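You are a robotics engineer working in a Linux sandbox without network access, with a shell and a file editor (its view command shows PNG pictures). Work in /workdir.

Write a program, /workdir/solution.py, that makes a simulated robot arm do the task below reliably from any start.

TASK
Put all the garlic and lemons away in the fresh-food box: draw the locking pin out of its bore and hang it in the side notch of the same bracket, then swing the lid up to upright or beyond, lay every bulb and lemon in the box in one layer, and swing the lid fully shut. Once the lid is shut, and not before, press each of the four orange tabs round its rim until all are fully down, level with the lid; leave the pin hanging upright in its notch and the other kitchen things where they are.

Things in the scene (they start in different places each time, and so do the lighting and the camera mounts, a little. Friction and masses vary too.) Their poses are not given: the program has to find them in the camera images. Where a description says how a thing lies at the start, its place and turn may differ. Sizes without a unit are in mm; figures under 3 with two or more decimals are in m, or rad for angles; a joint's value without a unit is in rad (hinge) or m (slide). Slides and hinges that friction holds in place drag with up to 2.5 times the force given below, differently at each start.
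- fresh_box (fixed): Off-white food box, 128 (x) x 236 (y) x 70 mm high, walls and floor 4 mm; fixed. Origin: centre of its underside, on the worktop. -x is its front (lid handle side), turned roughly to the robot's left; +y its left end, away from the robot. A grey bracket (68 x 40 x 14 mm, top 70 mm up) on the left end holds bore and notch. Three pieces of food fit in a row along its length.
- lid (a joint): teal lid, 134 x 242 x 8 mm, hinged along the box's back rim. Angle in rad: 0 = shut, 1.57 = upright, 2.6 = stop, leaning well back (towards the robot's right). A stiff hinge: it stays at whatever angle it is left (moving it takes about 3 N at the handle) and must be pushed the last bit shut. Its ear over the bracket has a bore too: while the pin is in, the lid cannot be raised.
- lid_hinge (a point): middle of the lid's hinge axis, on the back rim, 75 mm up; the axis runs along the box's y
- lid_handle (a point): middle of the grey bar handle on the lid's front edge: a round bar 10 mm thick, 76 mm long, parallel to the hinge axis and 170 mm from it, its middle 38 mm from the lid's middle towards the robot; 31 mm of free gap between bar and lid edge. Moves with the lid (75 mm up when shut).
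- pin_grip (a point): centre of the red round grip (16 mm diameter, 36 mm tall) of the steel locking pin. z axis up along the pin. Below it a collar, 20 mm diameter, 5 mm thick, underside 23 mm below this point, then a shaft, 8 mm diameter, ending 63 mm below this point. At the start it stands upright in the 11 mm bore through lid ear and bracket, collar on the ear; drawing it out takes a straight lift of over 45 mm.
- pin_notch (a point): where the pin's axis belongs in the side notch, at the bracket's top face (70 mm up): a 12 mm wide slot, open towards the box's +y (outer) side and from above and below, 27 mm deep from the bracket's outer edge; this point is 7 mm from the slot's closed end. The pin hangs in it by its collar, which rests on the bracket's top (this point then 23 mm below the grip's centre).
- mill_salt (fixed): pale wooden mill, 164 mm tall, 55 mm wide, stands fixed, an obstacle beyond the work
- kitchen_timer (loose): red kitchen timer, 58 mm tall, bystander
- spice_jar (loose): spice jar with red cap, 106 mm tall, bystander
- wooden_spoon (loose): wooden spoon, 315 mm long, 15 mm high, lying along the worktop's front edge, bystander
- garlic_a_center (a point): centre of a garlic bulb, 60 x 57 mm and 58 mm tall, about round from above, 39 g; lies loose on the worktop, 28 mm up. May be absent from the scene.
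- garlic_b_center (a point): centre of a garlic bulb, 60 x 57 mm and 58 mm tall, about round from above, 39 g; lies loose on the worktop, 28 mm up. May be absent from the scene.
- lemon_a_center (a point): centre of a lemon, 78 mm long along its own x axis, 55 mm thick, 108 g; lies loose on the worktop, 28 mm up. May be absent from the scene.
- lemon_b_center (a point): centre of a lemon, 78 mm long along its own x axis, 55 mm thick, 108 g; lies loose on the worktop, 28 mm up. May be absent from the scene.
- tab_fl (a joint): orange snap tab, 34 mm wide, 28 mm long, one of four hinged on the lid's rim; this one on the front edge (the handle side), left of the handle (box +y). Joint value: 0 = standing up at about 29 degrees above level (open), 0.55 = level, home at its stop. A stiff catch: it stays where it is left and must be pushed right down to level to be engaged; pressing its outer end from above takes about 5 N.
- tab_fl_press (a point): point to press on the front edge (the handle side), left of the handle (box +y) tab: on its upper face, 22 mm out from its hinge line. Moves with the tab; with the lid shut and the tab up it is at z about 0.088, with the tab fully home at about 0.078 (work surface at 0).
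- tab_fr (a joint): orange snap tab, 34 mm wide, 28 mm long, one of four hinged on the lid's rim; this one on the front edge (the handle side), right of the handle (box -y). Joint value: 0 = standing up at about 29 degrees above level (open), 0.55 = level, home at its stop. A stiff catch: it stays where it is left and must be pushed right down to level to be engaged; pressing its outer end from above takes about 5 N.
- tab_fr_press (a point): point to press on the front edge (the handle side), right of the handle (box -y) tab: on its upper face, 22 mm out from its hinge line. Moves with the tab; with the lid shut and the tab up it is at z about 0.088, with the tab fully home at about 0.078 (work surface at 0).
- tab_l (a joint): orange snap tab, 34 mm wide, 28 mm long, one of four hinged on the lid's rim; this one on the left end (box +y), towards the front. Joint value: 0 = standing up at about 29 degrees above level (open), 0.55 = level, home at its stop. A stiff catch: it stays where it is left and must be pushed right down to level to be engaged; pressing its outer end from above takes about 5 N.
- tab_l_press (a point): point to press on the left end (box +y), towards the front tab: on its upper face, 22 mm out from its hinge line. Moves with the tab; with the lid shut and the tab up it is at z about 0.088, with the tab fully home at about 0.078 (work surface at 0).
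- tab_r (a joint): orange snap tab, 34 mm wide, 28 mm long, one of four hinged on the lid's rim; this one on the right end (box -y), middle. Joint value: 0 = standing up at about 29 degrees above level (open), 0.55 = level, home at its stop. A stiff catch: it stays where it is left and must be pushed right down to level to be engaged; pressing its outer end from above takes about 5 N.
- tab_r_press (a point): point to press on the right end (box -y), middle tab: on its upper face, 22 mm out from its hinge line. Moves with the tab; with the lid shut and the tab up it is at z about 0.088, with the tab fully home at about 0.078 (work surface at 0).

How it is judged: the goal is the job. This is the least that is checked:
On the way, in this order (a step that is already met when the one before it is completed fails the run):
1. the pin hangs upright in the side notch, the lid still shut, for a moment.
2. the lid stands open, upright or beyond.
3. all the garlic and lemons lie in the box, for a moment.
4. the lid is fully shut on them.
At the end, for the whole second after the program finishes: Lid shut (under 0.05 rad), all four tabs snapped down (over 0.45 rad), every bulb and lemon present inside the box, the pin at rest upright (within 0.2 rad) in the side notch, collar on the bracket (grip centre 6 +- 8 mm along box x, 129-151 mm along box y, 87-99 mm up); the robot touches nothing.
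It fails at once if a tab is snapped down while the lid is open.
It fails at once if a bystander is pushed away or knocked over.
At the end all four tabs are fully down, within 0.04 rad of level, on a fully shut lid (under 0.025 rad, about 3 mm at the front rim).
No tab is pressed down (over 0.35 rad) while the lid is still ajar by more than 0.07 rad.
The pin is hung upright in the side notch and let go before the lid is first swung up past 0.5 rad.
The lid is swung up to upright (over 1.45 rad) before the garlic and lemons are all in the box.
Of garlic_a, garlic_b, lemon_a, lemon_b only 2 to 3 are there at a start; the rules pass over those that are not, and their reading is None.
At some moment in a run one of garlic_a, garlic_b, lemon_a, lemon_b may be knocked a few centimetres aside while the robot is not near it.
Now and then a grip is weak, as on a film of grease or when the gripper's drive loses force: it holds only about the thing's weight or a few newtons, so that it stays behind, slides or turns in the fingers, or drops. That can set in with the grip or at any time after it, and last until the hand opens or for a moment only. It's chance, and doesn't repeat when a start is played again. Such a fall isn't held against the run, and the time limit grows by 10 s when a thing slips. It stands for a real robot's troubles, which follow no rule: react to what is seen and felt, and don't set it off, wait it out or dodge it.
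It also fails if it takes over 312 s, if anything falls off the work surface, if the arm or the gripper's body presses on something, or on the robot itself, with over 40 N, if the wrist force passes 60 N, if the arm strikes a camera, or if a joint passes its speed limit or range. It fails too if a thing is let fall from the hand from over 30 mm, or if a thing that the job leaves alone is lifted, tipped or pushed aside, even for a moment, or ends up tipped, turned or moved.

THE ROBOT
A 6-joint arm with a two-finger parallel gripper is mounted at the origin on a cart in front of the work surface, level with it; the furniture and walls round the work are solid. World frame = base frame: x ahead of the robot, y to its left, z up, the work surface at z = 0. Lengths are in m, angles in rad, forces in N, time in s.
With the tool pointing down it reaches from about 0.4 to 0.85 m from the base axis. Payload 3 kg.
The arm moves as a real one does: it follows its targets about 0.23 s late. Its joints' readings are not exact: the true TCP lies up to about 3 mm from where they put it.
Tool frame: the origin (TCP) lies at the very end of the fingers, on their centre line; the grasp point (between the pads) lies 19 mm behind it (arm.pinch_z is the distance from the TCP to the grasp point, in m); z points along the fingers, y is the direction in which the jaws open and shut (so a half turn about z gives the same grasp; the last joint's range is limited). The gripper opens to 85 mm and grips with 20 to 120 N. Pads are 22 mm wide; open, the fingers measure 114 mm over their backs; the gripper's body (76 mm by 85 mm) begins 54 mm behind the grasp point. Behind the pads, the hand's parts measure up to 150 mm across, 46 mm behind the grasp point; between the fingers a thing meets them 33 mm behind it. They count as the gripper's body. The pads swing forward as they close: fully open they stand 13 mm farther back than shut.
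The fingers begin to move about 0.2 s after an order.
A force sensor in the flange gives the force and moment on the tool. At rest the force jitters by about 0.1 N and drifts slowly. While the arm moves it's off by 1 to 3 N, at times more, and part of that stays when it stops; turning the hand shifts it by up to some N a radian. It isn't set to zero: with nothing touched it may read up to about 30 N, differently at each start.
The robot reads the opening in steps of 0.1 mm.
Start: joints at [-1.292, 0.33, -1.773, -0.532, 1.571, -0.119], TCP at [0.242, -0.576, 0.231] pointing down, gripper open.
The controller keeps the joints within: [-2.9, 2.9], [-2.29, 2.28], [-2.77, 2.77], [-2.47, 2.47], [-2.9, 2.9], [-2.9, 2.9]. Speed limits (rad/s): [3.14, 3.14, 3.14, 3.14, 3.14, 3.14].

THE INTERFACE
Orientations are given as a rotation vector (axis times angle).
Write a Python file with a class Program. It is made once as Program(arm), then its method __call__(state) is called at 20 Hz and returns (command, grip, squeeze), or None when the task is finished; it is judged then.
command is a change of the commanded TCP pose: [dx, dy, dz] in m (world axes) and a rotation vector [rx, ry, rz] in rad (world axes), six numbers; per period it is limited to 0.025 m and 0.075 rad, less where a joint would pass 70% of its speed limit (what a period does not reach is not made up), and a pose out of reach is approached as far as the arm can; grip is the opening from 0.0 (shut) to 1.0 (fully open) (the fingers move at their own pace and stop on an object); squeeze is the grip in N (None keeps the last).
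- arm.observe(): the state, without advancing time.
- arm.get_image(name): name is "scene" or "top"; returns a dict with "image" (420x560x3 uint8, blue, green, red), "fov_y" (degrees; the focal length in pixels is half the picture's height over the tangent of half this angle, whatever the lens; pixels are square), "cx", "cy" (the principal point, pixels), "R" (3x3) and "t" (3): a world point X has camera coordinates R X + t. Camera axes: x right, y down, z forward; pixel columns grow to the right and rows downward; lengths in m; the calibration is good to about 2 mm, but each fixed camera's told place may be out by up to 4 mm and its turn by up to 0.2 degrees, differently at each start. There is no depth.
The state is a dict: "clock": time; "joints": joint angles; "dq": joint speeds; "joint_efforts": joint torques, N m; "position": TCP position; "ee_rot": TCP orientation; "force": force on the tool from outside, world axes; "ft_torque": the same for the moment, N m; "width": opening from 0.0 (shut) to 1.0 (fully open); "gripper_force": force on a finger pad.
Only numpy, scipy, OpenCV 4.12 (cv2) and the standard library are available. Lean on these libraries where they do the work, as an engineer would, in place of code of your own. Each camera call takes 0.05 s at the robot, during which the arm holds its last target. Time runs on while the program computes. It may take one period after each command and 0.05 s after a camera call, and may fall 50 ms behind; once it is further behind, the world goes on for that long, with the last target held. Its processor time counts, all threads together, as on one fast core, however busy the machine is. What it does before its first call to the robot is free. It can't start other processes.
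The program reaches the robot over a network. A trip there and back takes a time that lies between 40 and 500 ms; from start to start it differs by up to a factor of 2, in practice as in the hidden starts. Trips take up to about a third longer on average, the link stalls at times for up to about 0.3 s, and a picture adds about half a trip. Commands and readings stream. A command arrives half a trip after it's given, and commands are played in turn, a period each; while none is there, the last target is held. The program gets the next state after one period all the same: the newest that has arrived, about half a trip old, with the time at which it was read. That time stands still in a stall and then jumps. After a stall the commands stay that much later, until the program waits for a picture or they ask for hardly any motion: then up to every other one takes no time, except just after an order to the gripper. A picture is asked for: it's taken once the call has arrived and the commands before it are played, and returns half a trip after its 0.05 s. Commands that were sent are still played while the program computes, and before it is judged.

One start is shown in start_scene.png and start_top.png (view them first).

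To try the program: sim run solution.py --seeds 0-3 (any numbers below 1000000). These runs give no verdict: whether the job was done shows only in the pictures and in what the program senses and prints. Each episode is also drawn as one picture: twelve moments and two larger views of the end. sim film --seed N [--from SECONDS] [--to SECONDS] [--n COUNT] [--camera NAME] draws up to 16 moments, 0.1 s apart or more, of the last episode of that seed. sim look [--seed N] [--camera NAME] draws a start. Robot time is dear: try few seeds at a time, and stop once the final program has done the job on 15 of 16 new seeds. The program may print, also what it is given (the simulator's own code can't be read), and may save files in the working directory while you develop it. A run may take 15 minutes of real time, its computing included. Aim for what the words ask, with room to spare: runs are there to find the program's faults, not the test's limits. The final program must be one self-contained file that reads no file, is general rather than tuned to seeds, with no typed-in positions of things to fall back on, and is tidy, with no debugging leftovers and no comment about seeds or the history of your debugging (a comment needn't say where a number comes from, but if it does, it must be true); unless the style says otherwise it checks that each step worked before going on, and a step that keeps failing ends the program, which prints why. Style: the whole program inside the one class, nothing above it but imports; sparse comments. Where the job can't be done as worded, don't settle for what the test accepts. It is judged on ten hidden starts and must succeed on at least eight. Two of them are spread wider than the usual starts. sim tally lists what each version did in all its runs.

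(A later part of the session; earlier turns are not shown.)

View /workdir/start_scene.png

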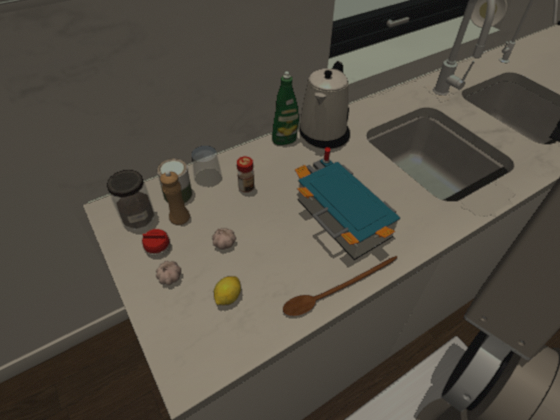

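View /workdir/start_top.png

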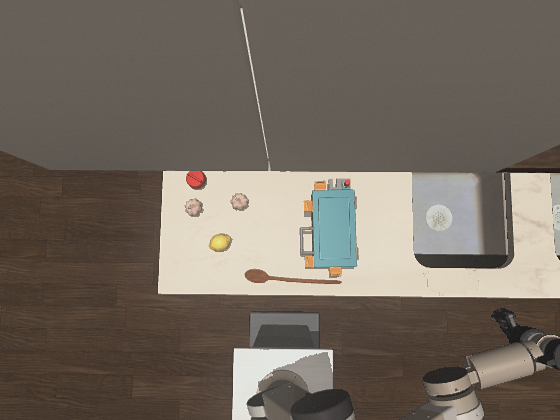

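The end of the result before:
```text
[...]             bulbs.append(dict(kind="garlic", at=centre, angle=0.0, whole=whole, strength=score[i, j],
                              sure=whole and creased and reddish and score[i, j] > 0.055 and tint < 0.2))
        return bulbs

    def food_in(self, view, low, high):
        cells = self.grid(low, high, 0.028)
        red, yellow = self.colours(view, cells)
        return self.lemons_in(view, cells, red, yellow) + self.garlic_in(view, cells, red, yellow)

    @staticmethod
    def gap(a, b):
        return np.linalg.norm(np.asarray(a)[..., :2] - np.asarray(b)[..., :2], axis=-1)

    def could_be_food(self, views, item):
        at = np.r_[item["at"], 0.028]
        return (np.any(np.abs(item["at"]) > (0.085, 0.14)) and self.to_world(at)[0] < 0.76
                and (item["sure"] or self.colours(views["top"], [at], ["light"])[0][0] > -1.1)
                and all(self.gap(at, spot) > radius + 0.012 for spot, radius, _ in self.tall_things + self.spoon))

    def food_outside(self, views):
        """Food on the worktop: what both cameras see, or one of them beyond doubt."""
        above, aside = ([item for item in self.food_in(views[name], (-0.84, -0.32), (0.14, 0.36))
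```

```bash
cd /workdir && cat solution.py; awk 'length>120{print FILENAME": "FNR}' parts/*.py; cat sub.py
```

```text
import cv2
import numpy as np
from scipy import ndimage
from scipy.optimize import least_squares
from scipy.spatial.transform import Rotation


class Program:
    """Unpin and open the fresh-food box, load it, shut it and snap its tabs.

    Places are in the box's frame, in metres, unless they are called world.
    """

    CAMERAS = ("top", "scene")
    PERIOD = 0.05
    FULL_OPENING = 0.085
    CELL = 0.002
    LID_HALF = np.array([0.067, 0.121])
    LID_TOP = 0.079
    HINGE = np.array([0.067, 0.0, 0.075])
    HANDLE_RADIUS, HANDLE_Y = 0.170, -0.038
    LID_OPEN = 2.35
    LID_SPOT = np.array([-0.053, 0.028, LID_TOP])
    BORE = np.array([0.040, 0.138, 0.102])
    NOTCH = np.array([0.006, 0.140, 0.093])
    # Middle of each tab's hinge line, and the way it points.
    TABS = {"front left": ((-0.067, 0.070), (-1, 0)), "front right": ((-0.067, -0.103), (-1, 0)),
            "right": ((0.0, -0.121), (0, -1)), "left": ((-0.041, 0.121), (0, 1))}
    TAB_HOME = 0.0766
    LOOKOUT = np.array([0.20, -0.04, 0.26])
    SLOTS = (0.076, -0.076, 0.0)
    FOOD_DEPTH = 0.015
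    FOOD_RADII = {"lemon": (0.039, 0.0275), "garlic": (0.030, 0.030)}

    class Failed(Exception):
        pass

    def __init__(self, arm):
        self.arm = arm
        self.state = arm.observe()
        self.position = np.array(self.state["position"])
        self.rotation = Rotation.from_rotvec(self.state["ee_rot"])
        self.opening, self.squeeze = self.FULL_OPENING, 20.0
        self.forces = [self.state["force"]]
        self.seen_box, self.levels, self.height_error = {}, {}, 0.0
        self.held = self.slipped_at = self.doubted = None
        self.box, self.zero, self.lid = np.zeros(3), np.zeros(3), 0.0
        self.tall_things, self.spoon = [], []
        self.steps = self.job()

    def __call__(self, state):
        self.state = state
        self.forces = self.forces[-3:] + [state["force"]]
        if self.held and self.slipped_at is None and state["gripper_force"] < 15:
            self.slipped_at = self.to_box(state["position"])
        try:
            return next(self.steps, None)
        except self.Failed as reason:
            print(f"Stopped: {reason}.")
            return None

    # ---- the job

    def job(self):
        views = self.look()
        self.find_box(views)
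        self.find_bystanders(views)
        count = len(self.food_outside(views))
        yield from self.touch_box()
        views = yield from self.hang_pin(views)
        views = yield from self.open_lid(views)
        yield from self.load_food(views, count)
        yield from self.shut_lid()
        for name in self.TABS:
            yield from self.press_tab(name)
        if self.pin_offset((yield from self.look_from_aside()), self.NOTCH) is None:
            raise self.Failed("the pin no longer hangs in its notch")
        print("Done.")

    def look_from_aside(self, height=LOOKOUT[2]):
        yield from self.rise(height, 0.3)
        yield from self.move(np.r_[self.LOOKOUT[:2], height], self.hand())
        yield from self.settle(0.003)
        return self.look()

    def touch(self, start, direction, reach, speed, hand):
        """Find a surface with the shut fingertips."""
        above = np.r_[start[:2], 0.105]
        yield from self.rise(above[2])
        yield from self.move(above, hand)
        yield from self.move(start, speed=0.06)
        yield from self.tare()
        contact = yield from self.feel(start + reach * np.array(direction), speed, 4.0)
        if contact is None:
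            raise self.Failed("the lid is not where the cameras put it")
        return contact

    def touch_box(self):
        """Correct the cameras' pose of the box by touching the lid's top, front and right end."""
        self.opening, self.squeeze = 0.0, 60.0
        yield from self.move(np.r_[self.LID_SPOT[:2], 0.13], self.hand(np.pi / 2))
        yield from self.settle(0.0015)
        yield from self.hold(0.7)
        self.position = np.array(self.state["position"])
        top = yield from self.touch(self.LID_SPOT + (0.01, 0, 0.0055), (0, 0, -1), 0.012, 0.002, None)
        self.height_error = top[2] - self.LID_TOP
        depth, reach = self.LID_TOP - 0.007, self.LID_HALF + 0.011
        front = yield from self.touch(np.array([-reach[0] - 0.013, 0.028, depth]), (1, 0, 0), 0.026, 0.005, None)
        yield from self.move(self.here - (0.004, 0, 0))
        self.box[:2] = self.to_world([front[0] + reach[0], 0, 0])[:2]
        end = yield from self.touch(np.array([0.048, -reach[1] - 0.013, depth]), (0, 1, 0), 0.026, 0.005, self.hand())
        yield from self.move(self.here - (0, 0.004, 0))
        self.box[:2] = self.to_world([0, end[1] + reach[1], 0])[:2]

    # ---- the pin

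    def hang_pin(self, views):
        tolerance = 0.005
        for _ in range(5):
            offset = self.pin_offset(views, self.NOTCH)
            if offset is None and self.pin_offset(views, self.BORE) is None:
                raise self.Failed("the pin stands neither in its bore nor in the notch")
            if offset is None:
                yield from self.carry_pin(self.pin_foot(views["scene"], self.BORE))
            elif offset > tolerance:
                yield from self.pull_pin_in(offset)
                tolerance = 0.010
            else:
                return views
            views = yield from self.look_from_aside(0.15)
        raise self.Failed("the pin cannot be brought to the notch")

    def grip_pin(self, point):
        self.opening, self.squeeze = 0.032, 25.0
        yield from self.rise(0.135)
        yield from self.move(np.r_[point[:2], 0.135], self.hand())
        yield from self.tare()
        return (yield from self.feel(point, 0.03, 8.0)) is None and (yield from self.grip(0.0135, 0.017))

    def release_pin(self):
        yield from self.release(0.026)
        yield from self.rise(0.135, 0.08)

    def pull_pin_in(self, excess):
        """Bring a pin that hangs near the notch's mouth further in."""
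        if (yield from self.grip_pin(self.NOTCH + (0, excess, -0.008))):
            yield from self.rise(self.here[2] + 0.004, 0.02)
            yield from self.tare()
            yield from self.feel_along([(self.NOTCH - (0, 0, 0.004), 0.006), (self.NOTCH - (0, 0, 0.011), 0.003)], 6.0)
        yield from self.release_pin()

    def carry_pin(self, foot):
        """Draw the pin and hang it in the notch; if it slips on the way out, put it back in its bore."""
        low = np.array([0, 0, -0.010])
        bore, notch = self.BORE + low, self.NOTCH + low
        above = bore + (0, 0, 0.048)

        def shift_in_hand():
            shift = self.pin_foot(self.picture("scene"), self.to_box(self.state["position"]) - low) - foot
            return np.abs(shift)

        if (yield from self.grip_pin(bore)):
            yield from self.feel(above, 0.03, 20.0)
            yield from self.tare()
            free = self.holding and self.slipped_at is None and not shift_in_hand()[1] > 0.005
            if free:
                snag = yield from self.feel(above - (0.018, 0, 0), 0.025, 6.0)
                free = snag is None and (self.slipped_at is None or self.slipped_at[0] < bore[0] - 0.010)
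            if free:
                yield from self.feel(notch + (0, 0, 0.05), 0.02, 6.0)
                yield from self.tare()
                free = not shift_in_hand()[0] > 0.009
            if not (free and (yield from self.seat_pin(notch, -1))) and self.holding:
                yield from self.rise(above[2], 0.03)
                yield from self.move(above, speed=0.03)
                yield from self.seat_pin(bore, 1)
        yield from self.release_pin()

    def seat_pin(self, seat, way):
        """Lower the pin into a hole, on to its collar. A tip that lags behind is sought further along `way`."""
        for along, outwards in ((0, 0), (0.003, 0), (0.006, 0.001), (-0.003, 0.001), (0, 0.006)):
            spot = seat + (way * along, outwards, 0)
            if not self.holding:
                return False
            yield from self.move(np.r_[spot[:2], self.here[2]], speed=0.02)
            yield from self.tare()
            stages = [(0.035, 0.006), (0.004, 0.010), (-0.003, 0.003)]
            contact = yield from self.feel_along([(spot + (0, 0, up), speed) for up, speed in stages], 6.0, 0.0035)
            if contact is None or contact[2] < seat[2] + 0.028:
                return True
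            yield from self.rise(contact[2] + 0.006, 0.03)
        return False

    # ---- the lid

    def handle_pose(self, angle, tilt, y, back=0.0):
        """Where the hand has the bar between its pads. It leans to the front by `tilt` when the lid is shut."""
        hand = self.hand(0, (np.interp(angle, [0, self.LID_OPEN], [-tilt, 0.4]), 0))
        return self.on_lid(angle, self.HANDLE_RADIUS, y) + hand.apply([0, 0, 0.016 - back]), hand

    def plan_handle(self, food):
        options = [(tilt, self.HANDLE_Y + shift) for tilt in (0.87, 0.75, 0.62) for shift in (0, -0.012, 0.012)]
        room = []
        for tilt, y in options:
            poses = [self.handle_pose(angle, tilt, y, back) for angle, back in ((0, 0), (0, 0.04), (0.3, 0), (0.6, 0))]
            points = np.array([self.hand_points(hand, point, 0, 0.024) for point, hand in poses])
            room.append(min(self.clearance(points, self.tall_things, food).min(), 0.01)
                        + 0.02 * tilt - 0.1 * abs(y - self.HANDLE_Y))
        return options[np.argmax(room)]

    def swing_lid(self, goal, food):
        """Lead the bar round its arc between fingers that stand just clear of it, so that nothing can bind."""
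        tilt, y = self.plan_handle(food)
        point, hand = self.handle_pose(self.lid, tilt, y, back=0.04)
        self.opening, self.squeeze = 0.024 if self.lid == 0 else 0.04, 40.0
        yield from self.rise(max(point[2], 0.15))
        yield from self.move(np.r_[point[:2], self.here[2]], hand)
        yield from self.move(point, speed=0.15)
        yield from self.tare()
        angle = self.lid
        if (yield from self.feel(self.handle_pose(angle, tilt, y)[0], 0.03, 10.0)) is None:
            yield from self.set_opening(0.0135)
            for u in np.linspace(0, 1, int((1.5 + 2.4 * abs(goal - self.lid)) / self.PERIOD)):
                if np.linalg.norm(self.load) > 28:
                    break
                angle = self.lid + (goal - self.lid) * u * u * (3 - 2 * u)
                point, hand = self.handle_pose(angle, tilt, y)
                yield self.command(self.to_world(point), self.world_rotation(hand))
            yield from self.hold(0.4)
            yield from self.set_opening(0.024)
        yield from self.move(self.handle_pose(angle, tilt, y, back=0.035)[0], speed=0.1)

    def open_lid(self, views):
        for _ in range(4):
            yield from self.swing_lid(self.LID_OPEN, self.food_outside(views))
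            views = yield from self.look_from_aside()
            self.lid = self.lid_angle(views)
            if self.lid > 2.1:
                return views
            if self.lid < 0.07:
                self.lid = 0.0
        raise self.Failed("the lid does not open")

    def shut_lid(self):
        for _ in range(4):
            yield from self.swing_lid(0.01, [])
            self.lid = self.lid_angle((yield from self.look_from_aside()))
            if self.lid < 0.16:
                contact = yield from self.press(self.LID_SPOT[:2], (0, 0), self.LID_TOP, 0.024, self.hand(np.pi / 2))
                if contact is not None and contact < self.LID_TOP + 0.001:
                    return
        raise self.Failed("the lid does not shut")

    def press(self, spot, drift, home, travel, hand):
        """Push a hinged part down with the shut fingertips until it stops. Returns the height at which it did."""
        self.opening, self.squeeze = 0.0, 60.0
        start = np.r_[np.subtract(spot, drift), home + travel]
        yield from self.rise(0.125)
        yield from self.move(np.r_[start[:2], 0.125], hand)
        yield from self.move(start, speed=0.1)
        yield from self.tare()
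        # Friction at the fingertips adds sideways force, which says little about the stop.
        upright = (0.35, 0.35, 1.0)
        contact = yield from self.feel(np.r_[spot, home + 0.002], 0.009, 22.0, weights=upright)
        if contact is None:
            limit = np.clip(self.load[2] + 9, 16, 25)
            contact = yield from self.feel(np.r_[spot, home - 0.008], 0.002, limit, weights=upright)
        yield from self.rise(0.125, 0.15)
        return None if contact is None else contact[2]

    def press_tab(self, name):
        spot, way, hand = self.plan_tab(name)
        for _ in range(3):
            contact = yield from self.press(spot, 0.004 * way, self.TAB_HOME, 0.019, hand)
            if contact is not None and -0.0025 < contact - self.TAB_HOME < 0.0011:
                return
        raise self.Failed(f"the {name} tab does not go down")

    # ---- the food

    def load_food(self, views, count):
        for _ in range(10):
            outside, inside = self.food_outside(views), self.food_inside(views)
            if outside:
                item = min(outside, key=lambda f: (f["kind"] != "lemon", np.linalg.norm(f["at"])))
                place, hand, room = self.plan_place(item["kind"], inside)
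                push = self.plan_push(inside) if room < -0.002 else None
                if push:
                    yield from self.push_food(*push)
                else:
                    yield from self.put_away(item, [f for f in outside if f is not item], place, hand, views)
            elif len(inside) >= count:
                return
            views = yield from self.look_from_aside()
        raise self.Failed("not all the food can be found and brought into the box")

    def put_away(self, item, others, place, place_hand, views):
        hand, opening, room = self.plan_pick(item, others)
        if room < 0.001:
            raise self.Failed(f"there is no room for the fingers round the {item['kind']}")
        centre = np.r_[item["at"], 0.028]
        if (yield from self.pick_food(item, centre + hand.apply([0, 0, self.FOOD_DEPTH]), hand, opening, views)):
            if self.width > 0.066:
                # Held by its tips, a lemon is too wide for the box: move it into the open first.
                yield from self.lay_food(self.plan_clearing(item, others, hand), hand)
            elif not (yield from self.lay_food(place, place_hand)) and self.holding:
                yield from self.lay_food(centre, hand)
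        yield from self.release(min(self.width + 0.005, self.FULL_OPENING))
        yield from self.rise(0.07, 0.1)

    def pick_food(self, item, grasp, hand, opening, views):
        self.opening, self.squeeze = opening, 25.0
        yield from self.move(np.r_[grasp[:2], self.here[2] - 0.02], hand)
        yield from self.move(np.r_[grasp[:2], 0.12], speed=0.25)
        yield from self.settle(0.005)
        seen_twice = self.doubted is not None and self.gap(self.doubted, item["at"]) < 0.004
< truncated lines 317-695 >
...s + 1,) * 2)

    def blobs(self, mask, opening=0):
        """The connected parts of a mask as index tuples, largest first."""
        labels, _ = ndimage.label(cv2.morphologyEx(np.uint8(mask), cv2.MORPH_OPEN, self.disc(opening)))
        return sorted(ndimage.value_indices(labels, ignore_value=0).values(), key=lambda b: -len(b[0]))

    @staticmethod
    def long_axis(spread):
        axis = np.linalg.eigh(spread)[1][:, 1]
        return (np.arctan2(axis[1], axis[0]) + np.pi / 2) % np.pi - np.pi / 2

    # ---- the box

    def fit_lid(self, view):
        """Refine the view's box pose on the stretches of the shut lid's outline that are free of fittings."""
        image = np.float32(view["image"])
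        teal = image[..., :2].min(axis=2) - image[..., 2]
        share = teal / (image[..., 1] + 8)
        stretches = [(0, 1, -0.11, 0.11), (0, -1, 0.010, 0.042), (0, -1, 0.098, 0.115), (0, -1, -0.062, -0.014),
                     (1, -1, -0.06, -0.026), (1, -1, 0.03, 0.06), (1, 1, -0.012, 0.018)]
        # The colour ratio ignores shadows; the plain difference places the edge more exactly.
        for reach, layer in ((0.022, share), (0.011, share), (0.007, teal)):
            edge, normals, limits = [], [], []
            for axis, sign, start, end in stretches:
                normal = sign * np.eye(3)[axis]
                spots = np.outer(np.arange(start, end, 0.003), np.eye(3)[1 - axis]) + normal * self.LID_HALF[axis]
                side_seen = (self.camera_place(view) - spots[0]) @ normal > 0
                spots[:, 2] = self.LID_TOP - 0.004 * side_seen
                scans = spots[:, None] + np.outer(np.linspace(-reach, reach, 41), normal)
                inner, outer = self.sample(view, share, scans[:, [0, -1]]).T
                scans = scans[inner - outer > 0.15]
                for scan, level in zip(scans, self.sample(view, layer, scans)):
                    level = level - (level[:4].mean() + level[-4:].mean()) / 2
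                    if (i := np.argmax(level < 0)) > 0:
                        edge.append(scan[i] + (scan[i - 1] - scan[i]) * level[i] / (level[i] - level[i - 1]))
                        normals.append(normal)
                        limits.append(self.LID_HALF[axis])
            if len(edge) < 50:
                raise self.Failed("the lid's outline is not clear in the pictures")

            def misfit(change):
                turn, origin = self.frame(change)
                return np.sum((edge - origin) @ turn * normals, axis=1) - limits + change[3]

            change = least_squares(misfit, np.zeros(4), loss="cauchy", f_scale=reach / 10).x
            view["box"] = view["box"] + self.frame(view["box"])[0] @ change[:3]
        return view["box"]

    def find_box(self, views):
        top = views["top"]
        blobs = [b for b in self.blobs(ndimage.binary_closing(top["teal"], iterations=3), 3) if 2000 < len(b[0]) < 4800]
        if not blobs:
            raise self.Failed("no teal lid in sight")
        lid = max(blobs, key=lambda b: -np.median(top["red"][b]))
        lid = self.back_project(top, np.column_stack(lid[::-1]), self.LID_TOP)
        pose = np.r_[lid[:, :2].mean(axis=0), self.long_axis(np.cov(lid[:, :2].T)) - np.pi / 2]
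        for name, view in views.items():
            view["box"] = pose
            self.seen_box[name] = pose = self.fit_lid(view)
        self.box = np.mean(list(self.seen_box.values()), axis=0)
        for pose in self.seen_box.values():
            pose[2] = self.box[2]

    def on_lid(self, angle, radius, y):
        """Points of the lid's mid-plane, by their distance from the hinge."""
        return self.HINGE + np.stack(np.broadcast_arrays(-radius * np.cos(angle), y, radius * np.sin(angle)), -1)

    def lid_angle(self, views):
        """The angle at which the lid's plate covers the teal in both pictures best."""
        angles = np.arange(0, 2.65, 0.02)
        radius, y = np.meshgrid(np.linspace(0.004, 0.130, 22), np.linspace(-0.117, 0.117, 30))
        plates = self.on_lid(angles[:, None, None], radius, y)
        score = 0
        for view in views.values():
            corners = np.float32(self.project(view, plates[:, [0, 0, -1, -1], [0, -1, -1, 0]]))
            areas = np.array([cv2.contourArea(c) for c in corners])
            score = score + (areas + 200) * (self.sample(view, view["teal"], plates).mean(axis=(1, 2)) - 0.4)
        return angles[np.argmax(score)]

    # ---- food and bystanders

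    def colours(self, view, cells, keys=("red", "yellow")):
        """Colour ratios at the given points, as excess over the bare worktop."""
        bare = self.grid((-0.45, -0.12), (-0.12, 0.1), 0)[::5, ::5]
        levels = view.setdefault("bare", {})
        for key in set(keys) - set(levels):
            levels[key] = np.median(self.sample(view, view[key], bare))
        return [self.sample(view, view[key], cells) - levels[key] for key in keys]

    def lemons_in(self, view, cells, red, yellow):
        lemons = []
        for blob in self.blobs((yellow > 0.2) & (yellow - red > 0.14), 5):
            level = np.median(yellow[blob])
            if not 450 < len(blob[0]) < 3000 or np.median(red[blob]) > 0.6 * level:
                continue
            mask = np.zeros(red.shape, bool)
            mask[blob] = True
            points = cells[ndimage.binary_dilation(mask, iterations=3) & (yellow > np.maximum(level / 2, red))]
            ray = self.camera_place(view) - points.mean(axis=0)
            slope = ray[:2] / ray[2]
            stretch = np.sqrt(1 + slope @ slope)
            parts = [points]
            if len(points) / stretch > 1250:
                angle = self.long_axis(np.cov(points[:, :2].T))
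                side = (points - points.mean(axis=0))[:, :2] @ (np.cos(angle), np.sin(angle)) > 0
                parts = [points[side], points[~side]]
            for part in parts:
                # A slanted view stretches the outline along the line of sight.
                spread = np.cov(part[:, :2].T) - np.outer(slope, slope) * 0.0275 ** 2 / 4
                whole = len(part) / stretch > 620
                lemons.append(dict(kind="lemon", at=part[:, :2].mean(axis=0), angle=self.long_axis(spread),
                                   whole=whole, strength=level, sure=whole))
        return lemons

    def garlic_in(self, view, cells, red, yellow):
        """Bulb-sized spots that are pinker than their surroundings."""
        vivid = ndimage.binary_dilation((yellow > 0.16) | (red > 0.32) | (red < -0.15), iterations=2)
        pink = np.float32(np.where(vivid, 0, red))
        soft = cv2.GaussianBlur(pink, (0, 0), 1.5)

        def ring(radius):
            return np.sort([np.roll(soft, (round(radius * np.cos(a)), round(radius * np.sin(a))), (0, 1))
                            for a in np.arange(10) * np.pi / 5], axis=0)

        score = ring(9)[:5].mean(axis=0) - np.maximum(ring(21)[4:8].mean(axis=0), 0)
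        bulbs = []
        for i, j in np.argwhere((score == ndimage.maximum_filter(score, 31)) & (score > 0.03)):
            near = np.s_[max(i - 32, 0):i + 33, max(j - 32, 0):j + 33]
            centre, places = cells[i, j, :2], cells[near][..., :2]
            for _ in range(3):
                distance = np.linalg.norm(places - centre, axis=2)
                inside = np.percentile(pink[near][distance < 0.028], 75)
                outside = np.median(pink[near][(distance > 0.038) & (distance < 0.048)])
                bulb = ndimage.binary_fill_holes((pink[near] > (inside + outside) / 2) & (distance < 0.036))
                if bulb.any():
                    centre = places[bulb].mean(axis=0)
            if bulb.sum() < 350 or (tint := np.median(yellow[near][bulb]) / inside) > 0.6:
                continue
            whole = 480 < bulb.sum() < 780
            # Unlike a shadow, a bulb is creased and redder than the worktop in any light.
            core = cells[near][distance < 0.02]
            creased = self.sample(view, view["light"], core).std() > 0.055
            reddish = 0.115 < np.median(self.sample(view, view["red"], core)) < 0.28
            bulbs.append(dict(kind="garlic", at=centre, angle=0.0, whole=whole, strength=score[i, j],
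                              sure=whole and creased and reddish and score[i, j] > 0.055 and tint < 0.2))
        return bulbs

    def food_in(self, view, low, high):
        cells = self.grid(low, high, 0.028)
        red, yellow = self.colours(view, cells)
        return self.lemons_in(view, cells, red, yellow) + self.garlic_in(view, cells, red, yellow)

    @staticmethod
    def gap(a, b):
        return np.linalg.norm(np.asarray(a)[..., :2] - np.asarray(b)[..., :2], axis=-1)

    def could_be_food(self, views, item):
        at = np.r_[item["at"], 0.028]
        return (np.any(np.abs(item["at"]) > (0.085, 0.14)) and self.to_world(at)[0] < 0.76
                and (item["sure"] or self.colours(views["top"], [at], ["light"])[0][0] > -1.1)
                and all(self.gap(at, spot) > radius + 0.012 for spot, radius, _ in self.tall_things + self.spoon))

    def food_outside(self, views):
        """Food on the worktop: what both cameras see, or one of them beyond doubt."""
        above, aside = ([item for item in self.food_in(views[name], (-0.84, -0.32), (0.14, 0.36))
                         if self.could_be_food(views, item)] for name in self.CAMERAS)
        food = []
        for item in aside:
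            twins = [t for t in above if t["kind"] == item["kind"] and self.gap(t["at"], item["at"]) < 0.016]
            if item["sure"] or (twins and min(item["strength"], twins[0]["strength"]) > 0.045):
                good = [seen for seen in twins[:1] + [item] if seen["whole"]] or [item]
                food.append(dict(good[0], at=np.mean([seen["at"] for seen in good], axis=0)))
        return food + [item for item in above
                       if item["sure"] and all(self.gap(item["at"], f["at"]) > 0.04 for f in food)]

    def find_bystanders(self, views):
        """Upright cylinders (centre, radius, height) for the mill, timer and jar, and short ones along the spoon."""
        side = views["scene"]
        cells = self.grid((-0.8, -0.1), (-0.05, 0.42), 0)[::2, ::2]
        red, yellow = (side[key] - np.median(self.sample(side, side[key], cells)) for key in ("red", "yellow"))
        wood = np.float32((red > 0.09) & (red < 0.45) & (yellow > 0.07) & (yellow < 0.4))
        cover = sum(weight * self.sample(side, wood, cells + (dx, 0, z)) for z in np.linspace(0, 0.15, 12)
                    for dx, weight in ((-0.05, -0.5), (-0.012, 1), (0.012, 1), (0.05, -0.5)))
        cover = ndimage.gaussian_filter(cover - 4 * self.sample(side, wood, cells - (0, 0, 0.045)), 1.5)
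        self.tall_things = [(cells[np.unravel_index(cover.argmax(), cover.shape)], 0.031, 0.166)]
        vivid = (red > 0.22) & (yellow < 0.3 * red)
        reds = [np.column_stack(b[::-1]).mean(axis=0) for b in self.blobs(ndimage.binary_closing(vivid), 2)]
        reds = [pixel for pixel in reds if self.gap(pixel, self.project(side, self.BORE)) > 12
                and np.all(np.abs(self.back_project(side, pixel, 0.06) - (-0.35, 0.1, 0)) < (0.45, 0.3, 1))]
        for pixel, (middle, radius, height) in zip(reds, [(0.032, 0.035, 0.06), (0.096, 0.026, 0.108)]):
            self.tall_things.append((self.back_project(side, pixel, middle), radius, height))

        cells = self.grid((-0.8, -0.36), (0.2, 0.2), 0.008)
        spoon = np.ones(cells.shape[:2], bool)
        for view in views.values():
            red, yellow = self.colours(view, cells)
            spoon &= (red > 0.11) & (yellow > 0.06) & (yellow < 1.6 * red)
        spoon &= ~ndimage.binary_opening(spoon, iterations=16)
        self.spoon = [(cell, 0.006, 0.016) for cell in cells[::3, ::3][spoon[::3, ::3]]]

    def to_world(self, point):
        turn, origin = self.frame(self.box)
        return turn @ point + origin + (0, 0, self.height_error)

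    def food_inside(self, views):
        """Food in the open box, where it shows light on the dark floor."""
        top = views["top"]
        cells = self.grid((-0.056, -0.11), (0.056, 0.11), 0.028)
        light = self.sample(top, top["light"], cells)
        return [item for item in self.food_in(top, (-0.13, -0.19), (0.13, 0.19))
                if np.all(np.abs(item["at"]) < (0.045, 0.1))
                and np.median(light[self.gap(cells, item["at"]) < 0.02])
                > np.percentile(light, 20) + (0.15 if item["strength"] > 0.05 else 0.45)]

    def still_there(self, item, views):
        """A last look from the side, with the hand just above the piece."""
        view = dict(self.picture("scene"), bare=views["scene"]["bare"])
        seen = self.food_in(view, item["at"] - 0.13, item["at"] + 0.13)
        return any(f["kind"] == item["kind"] and self.gap(f["at"], item["at"]) < 0.009 for f in seen)

    def pin_foot(self, view, centre):
        """How far to the side and above `centre` the lower end of the pin's grip shows; NaN if it is hidden."""
        sides, ups = self.pin_outline(view, centre, -0.055, 0)
        return np.array([sides[ups < ups.min() + 0.008].mean(), ups.min()]) if len(ups) else np.full(2, np.nan)

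    def pin_outline(self, view, centre, low, high):
        """The largest red patch in an upright plane through `centre` that faces the camera."""
        sight = centre - self.camera_place(view)
        across = np.array([sight[1], -sight[0], 0]) / np.hypot(*sight[:2])
        ups, sides = np.arange(low, high, 0.0005), np.arange(-0.02, 0.02, 0.0005)
        scarlet = self.sample(view, view["scarlet"], centre + ups[:, None, None] * (0, 0, 1) + sides[:, None] * across)
        if not (blobs := self.blobs(scarlet > 10, 3)):
            return sides[:0], ups[:0]
        rows, columns = self.blobs(scarlet > 0.5 * np.median(scarlet[blobs[0]]), 3)[0]
        return sides[columns], ups[rows]

    def pin_offset(self, views, centre):
        """How far along the box from `centre` the pin hangs, or None unless it stands upright near there."""
        view = views["scene"]
        sides, ups = self.pin_outline(view, centre, -0.05, 0.05)
        if not len(ups) or not 0.038 < np.ptp(ups) < 0.066:
            return None
        sight = centre - self.camera_place(view)
        offset = -sides.mean() * np.hypot(*sight[:2]) / sight[0]
        tilt = np.polyfit(ups, sides, 1)[0]
        return offset if abs(tilt) < 0.2 and abs(offset) < 0.017 and abs(ups.mean()) < 0.016 else None
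parts/dbg.py: 8
parts/dbg.py: 12
parts/dbg.py: 16
parts/ex2.py: 9
parts/ex3.py: 9
parts/ex3.py: 10
parts/ex3.py: 12
parts/ex3.py: 13
parts/job.py: 229
parts/plan.py: 68
parts/plan.py: 134
parts/vision.py: 41
def sub(fn,a,b):
    fn=f'parts/{fn}.py'; s=open(fn).read(); assert s.count(a)==1,(fn,a,s.count(a)); open(fn,'w').write(s.replace(a,b))
def span(fn,a,b,new):
    fn=f'parts/{fn}.py'; s=open(fn).read(); i=s.index(a); j=s.index(b,i) if b else len(s); open(fn,'w').write(s[:i]+new+s[j:])
```

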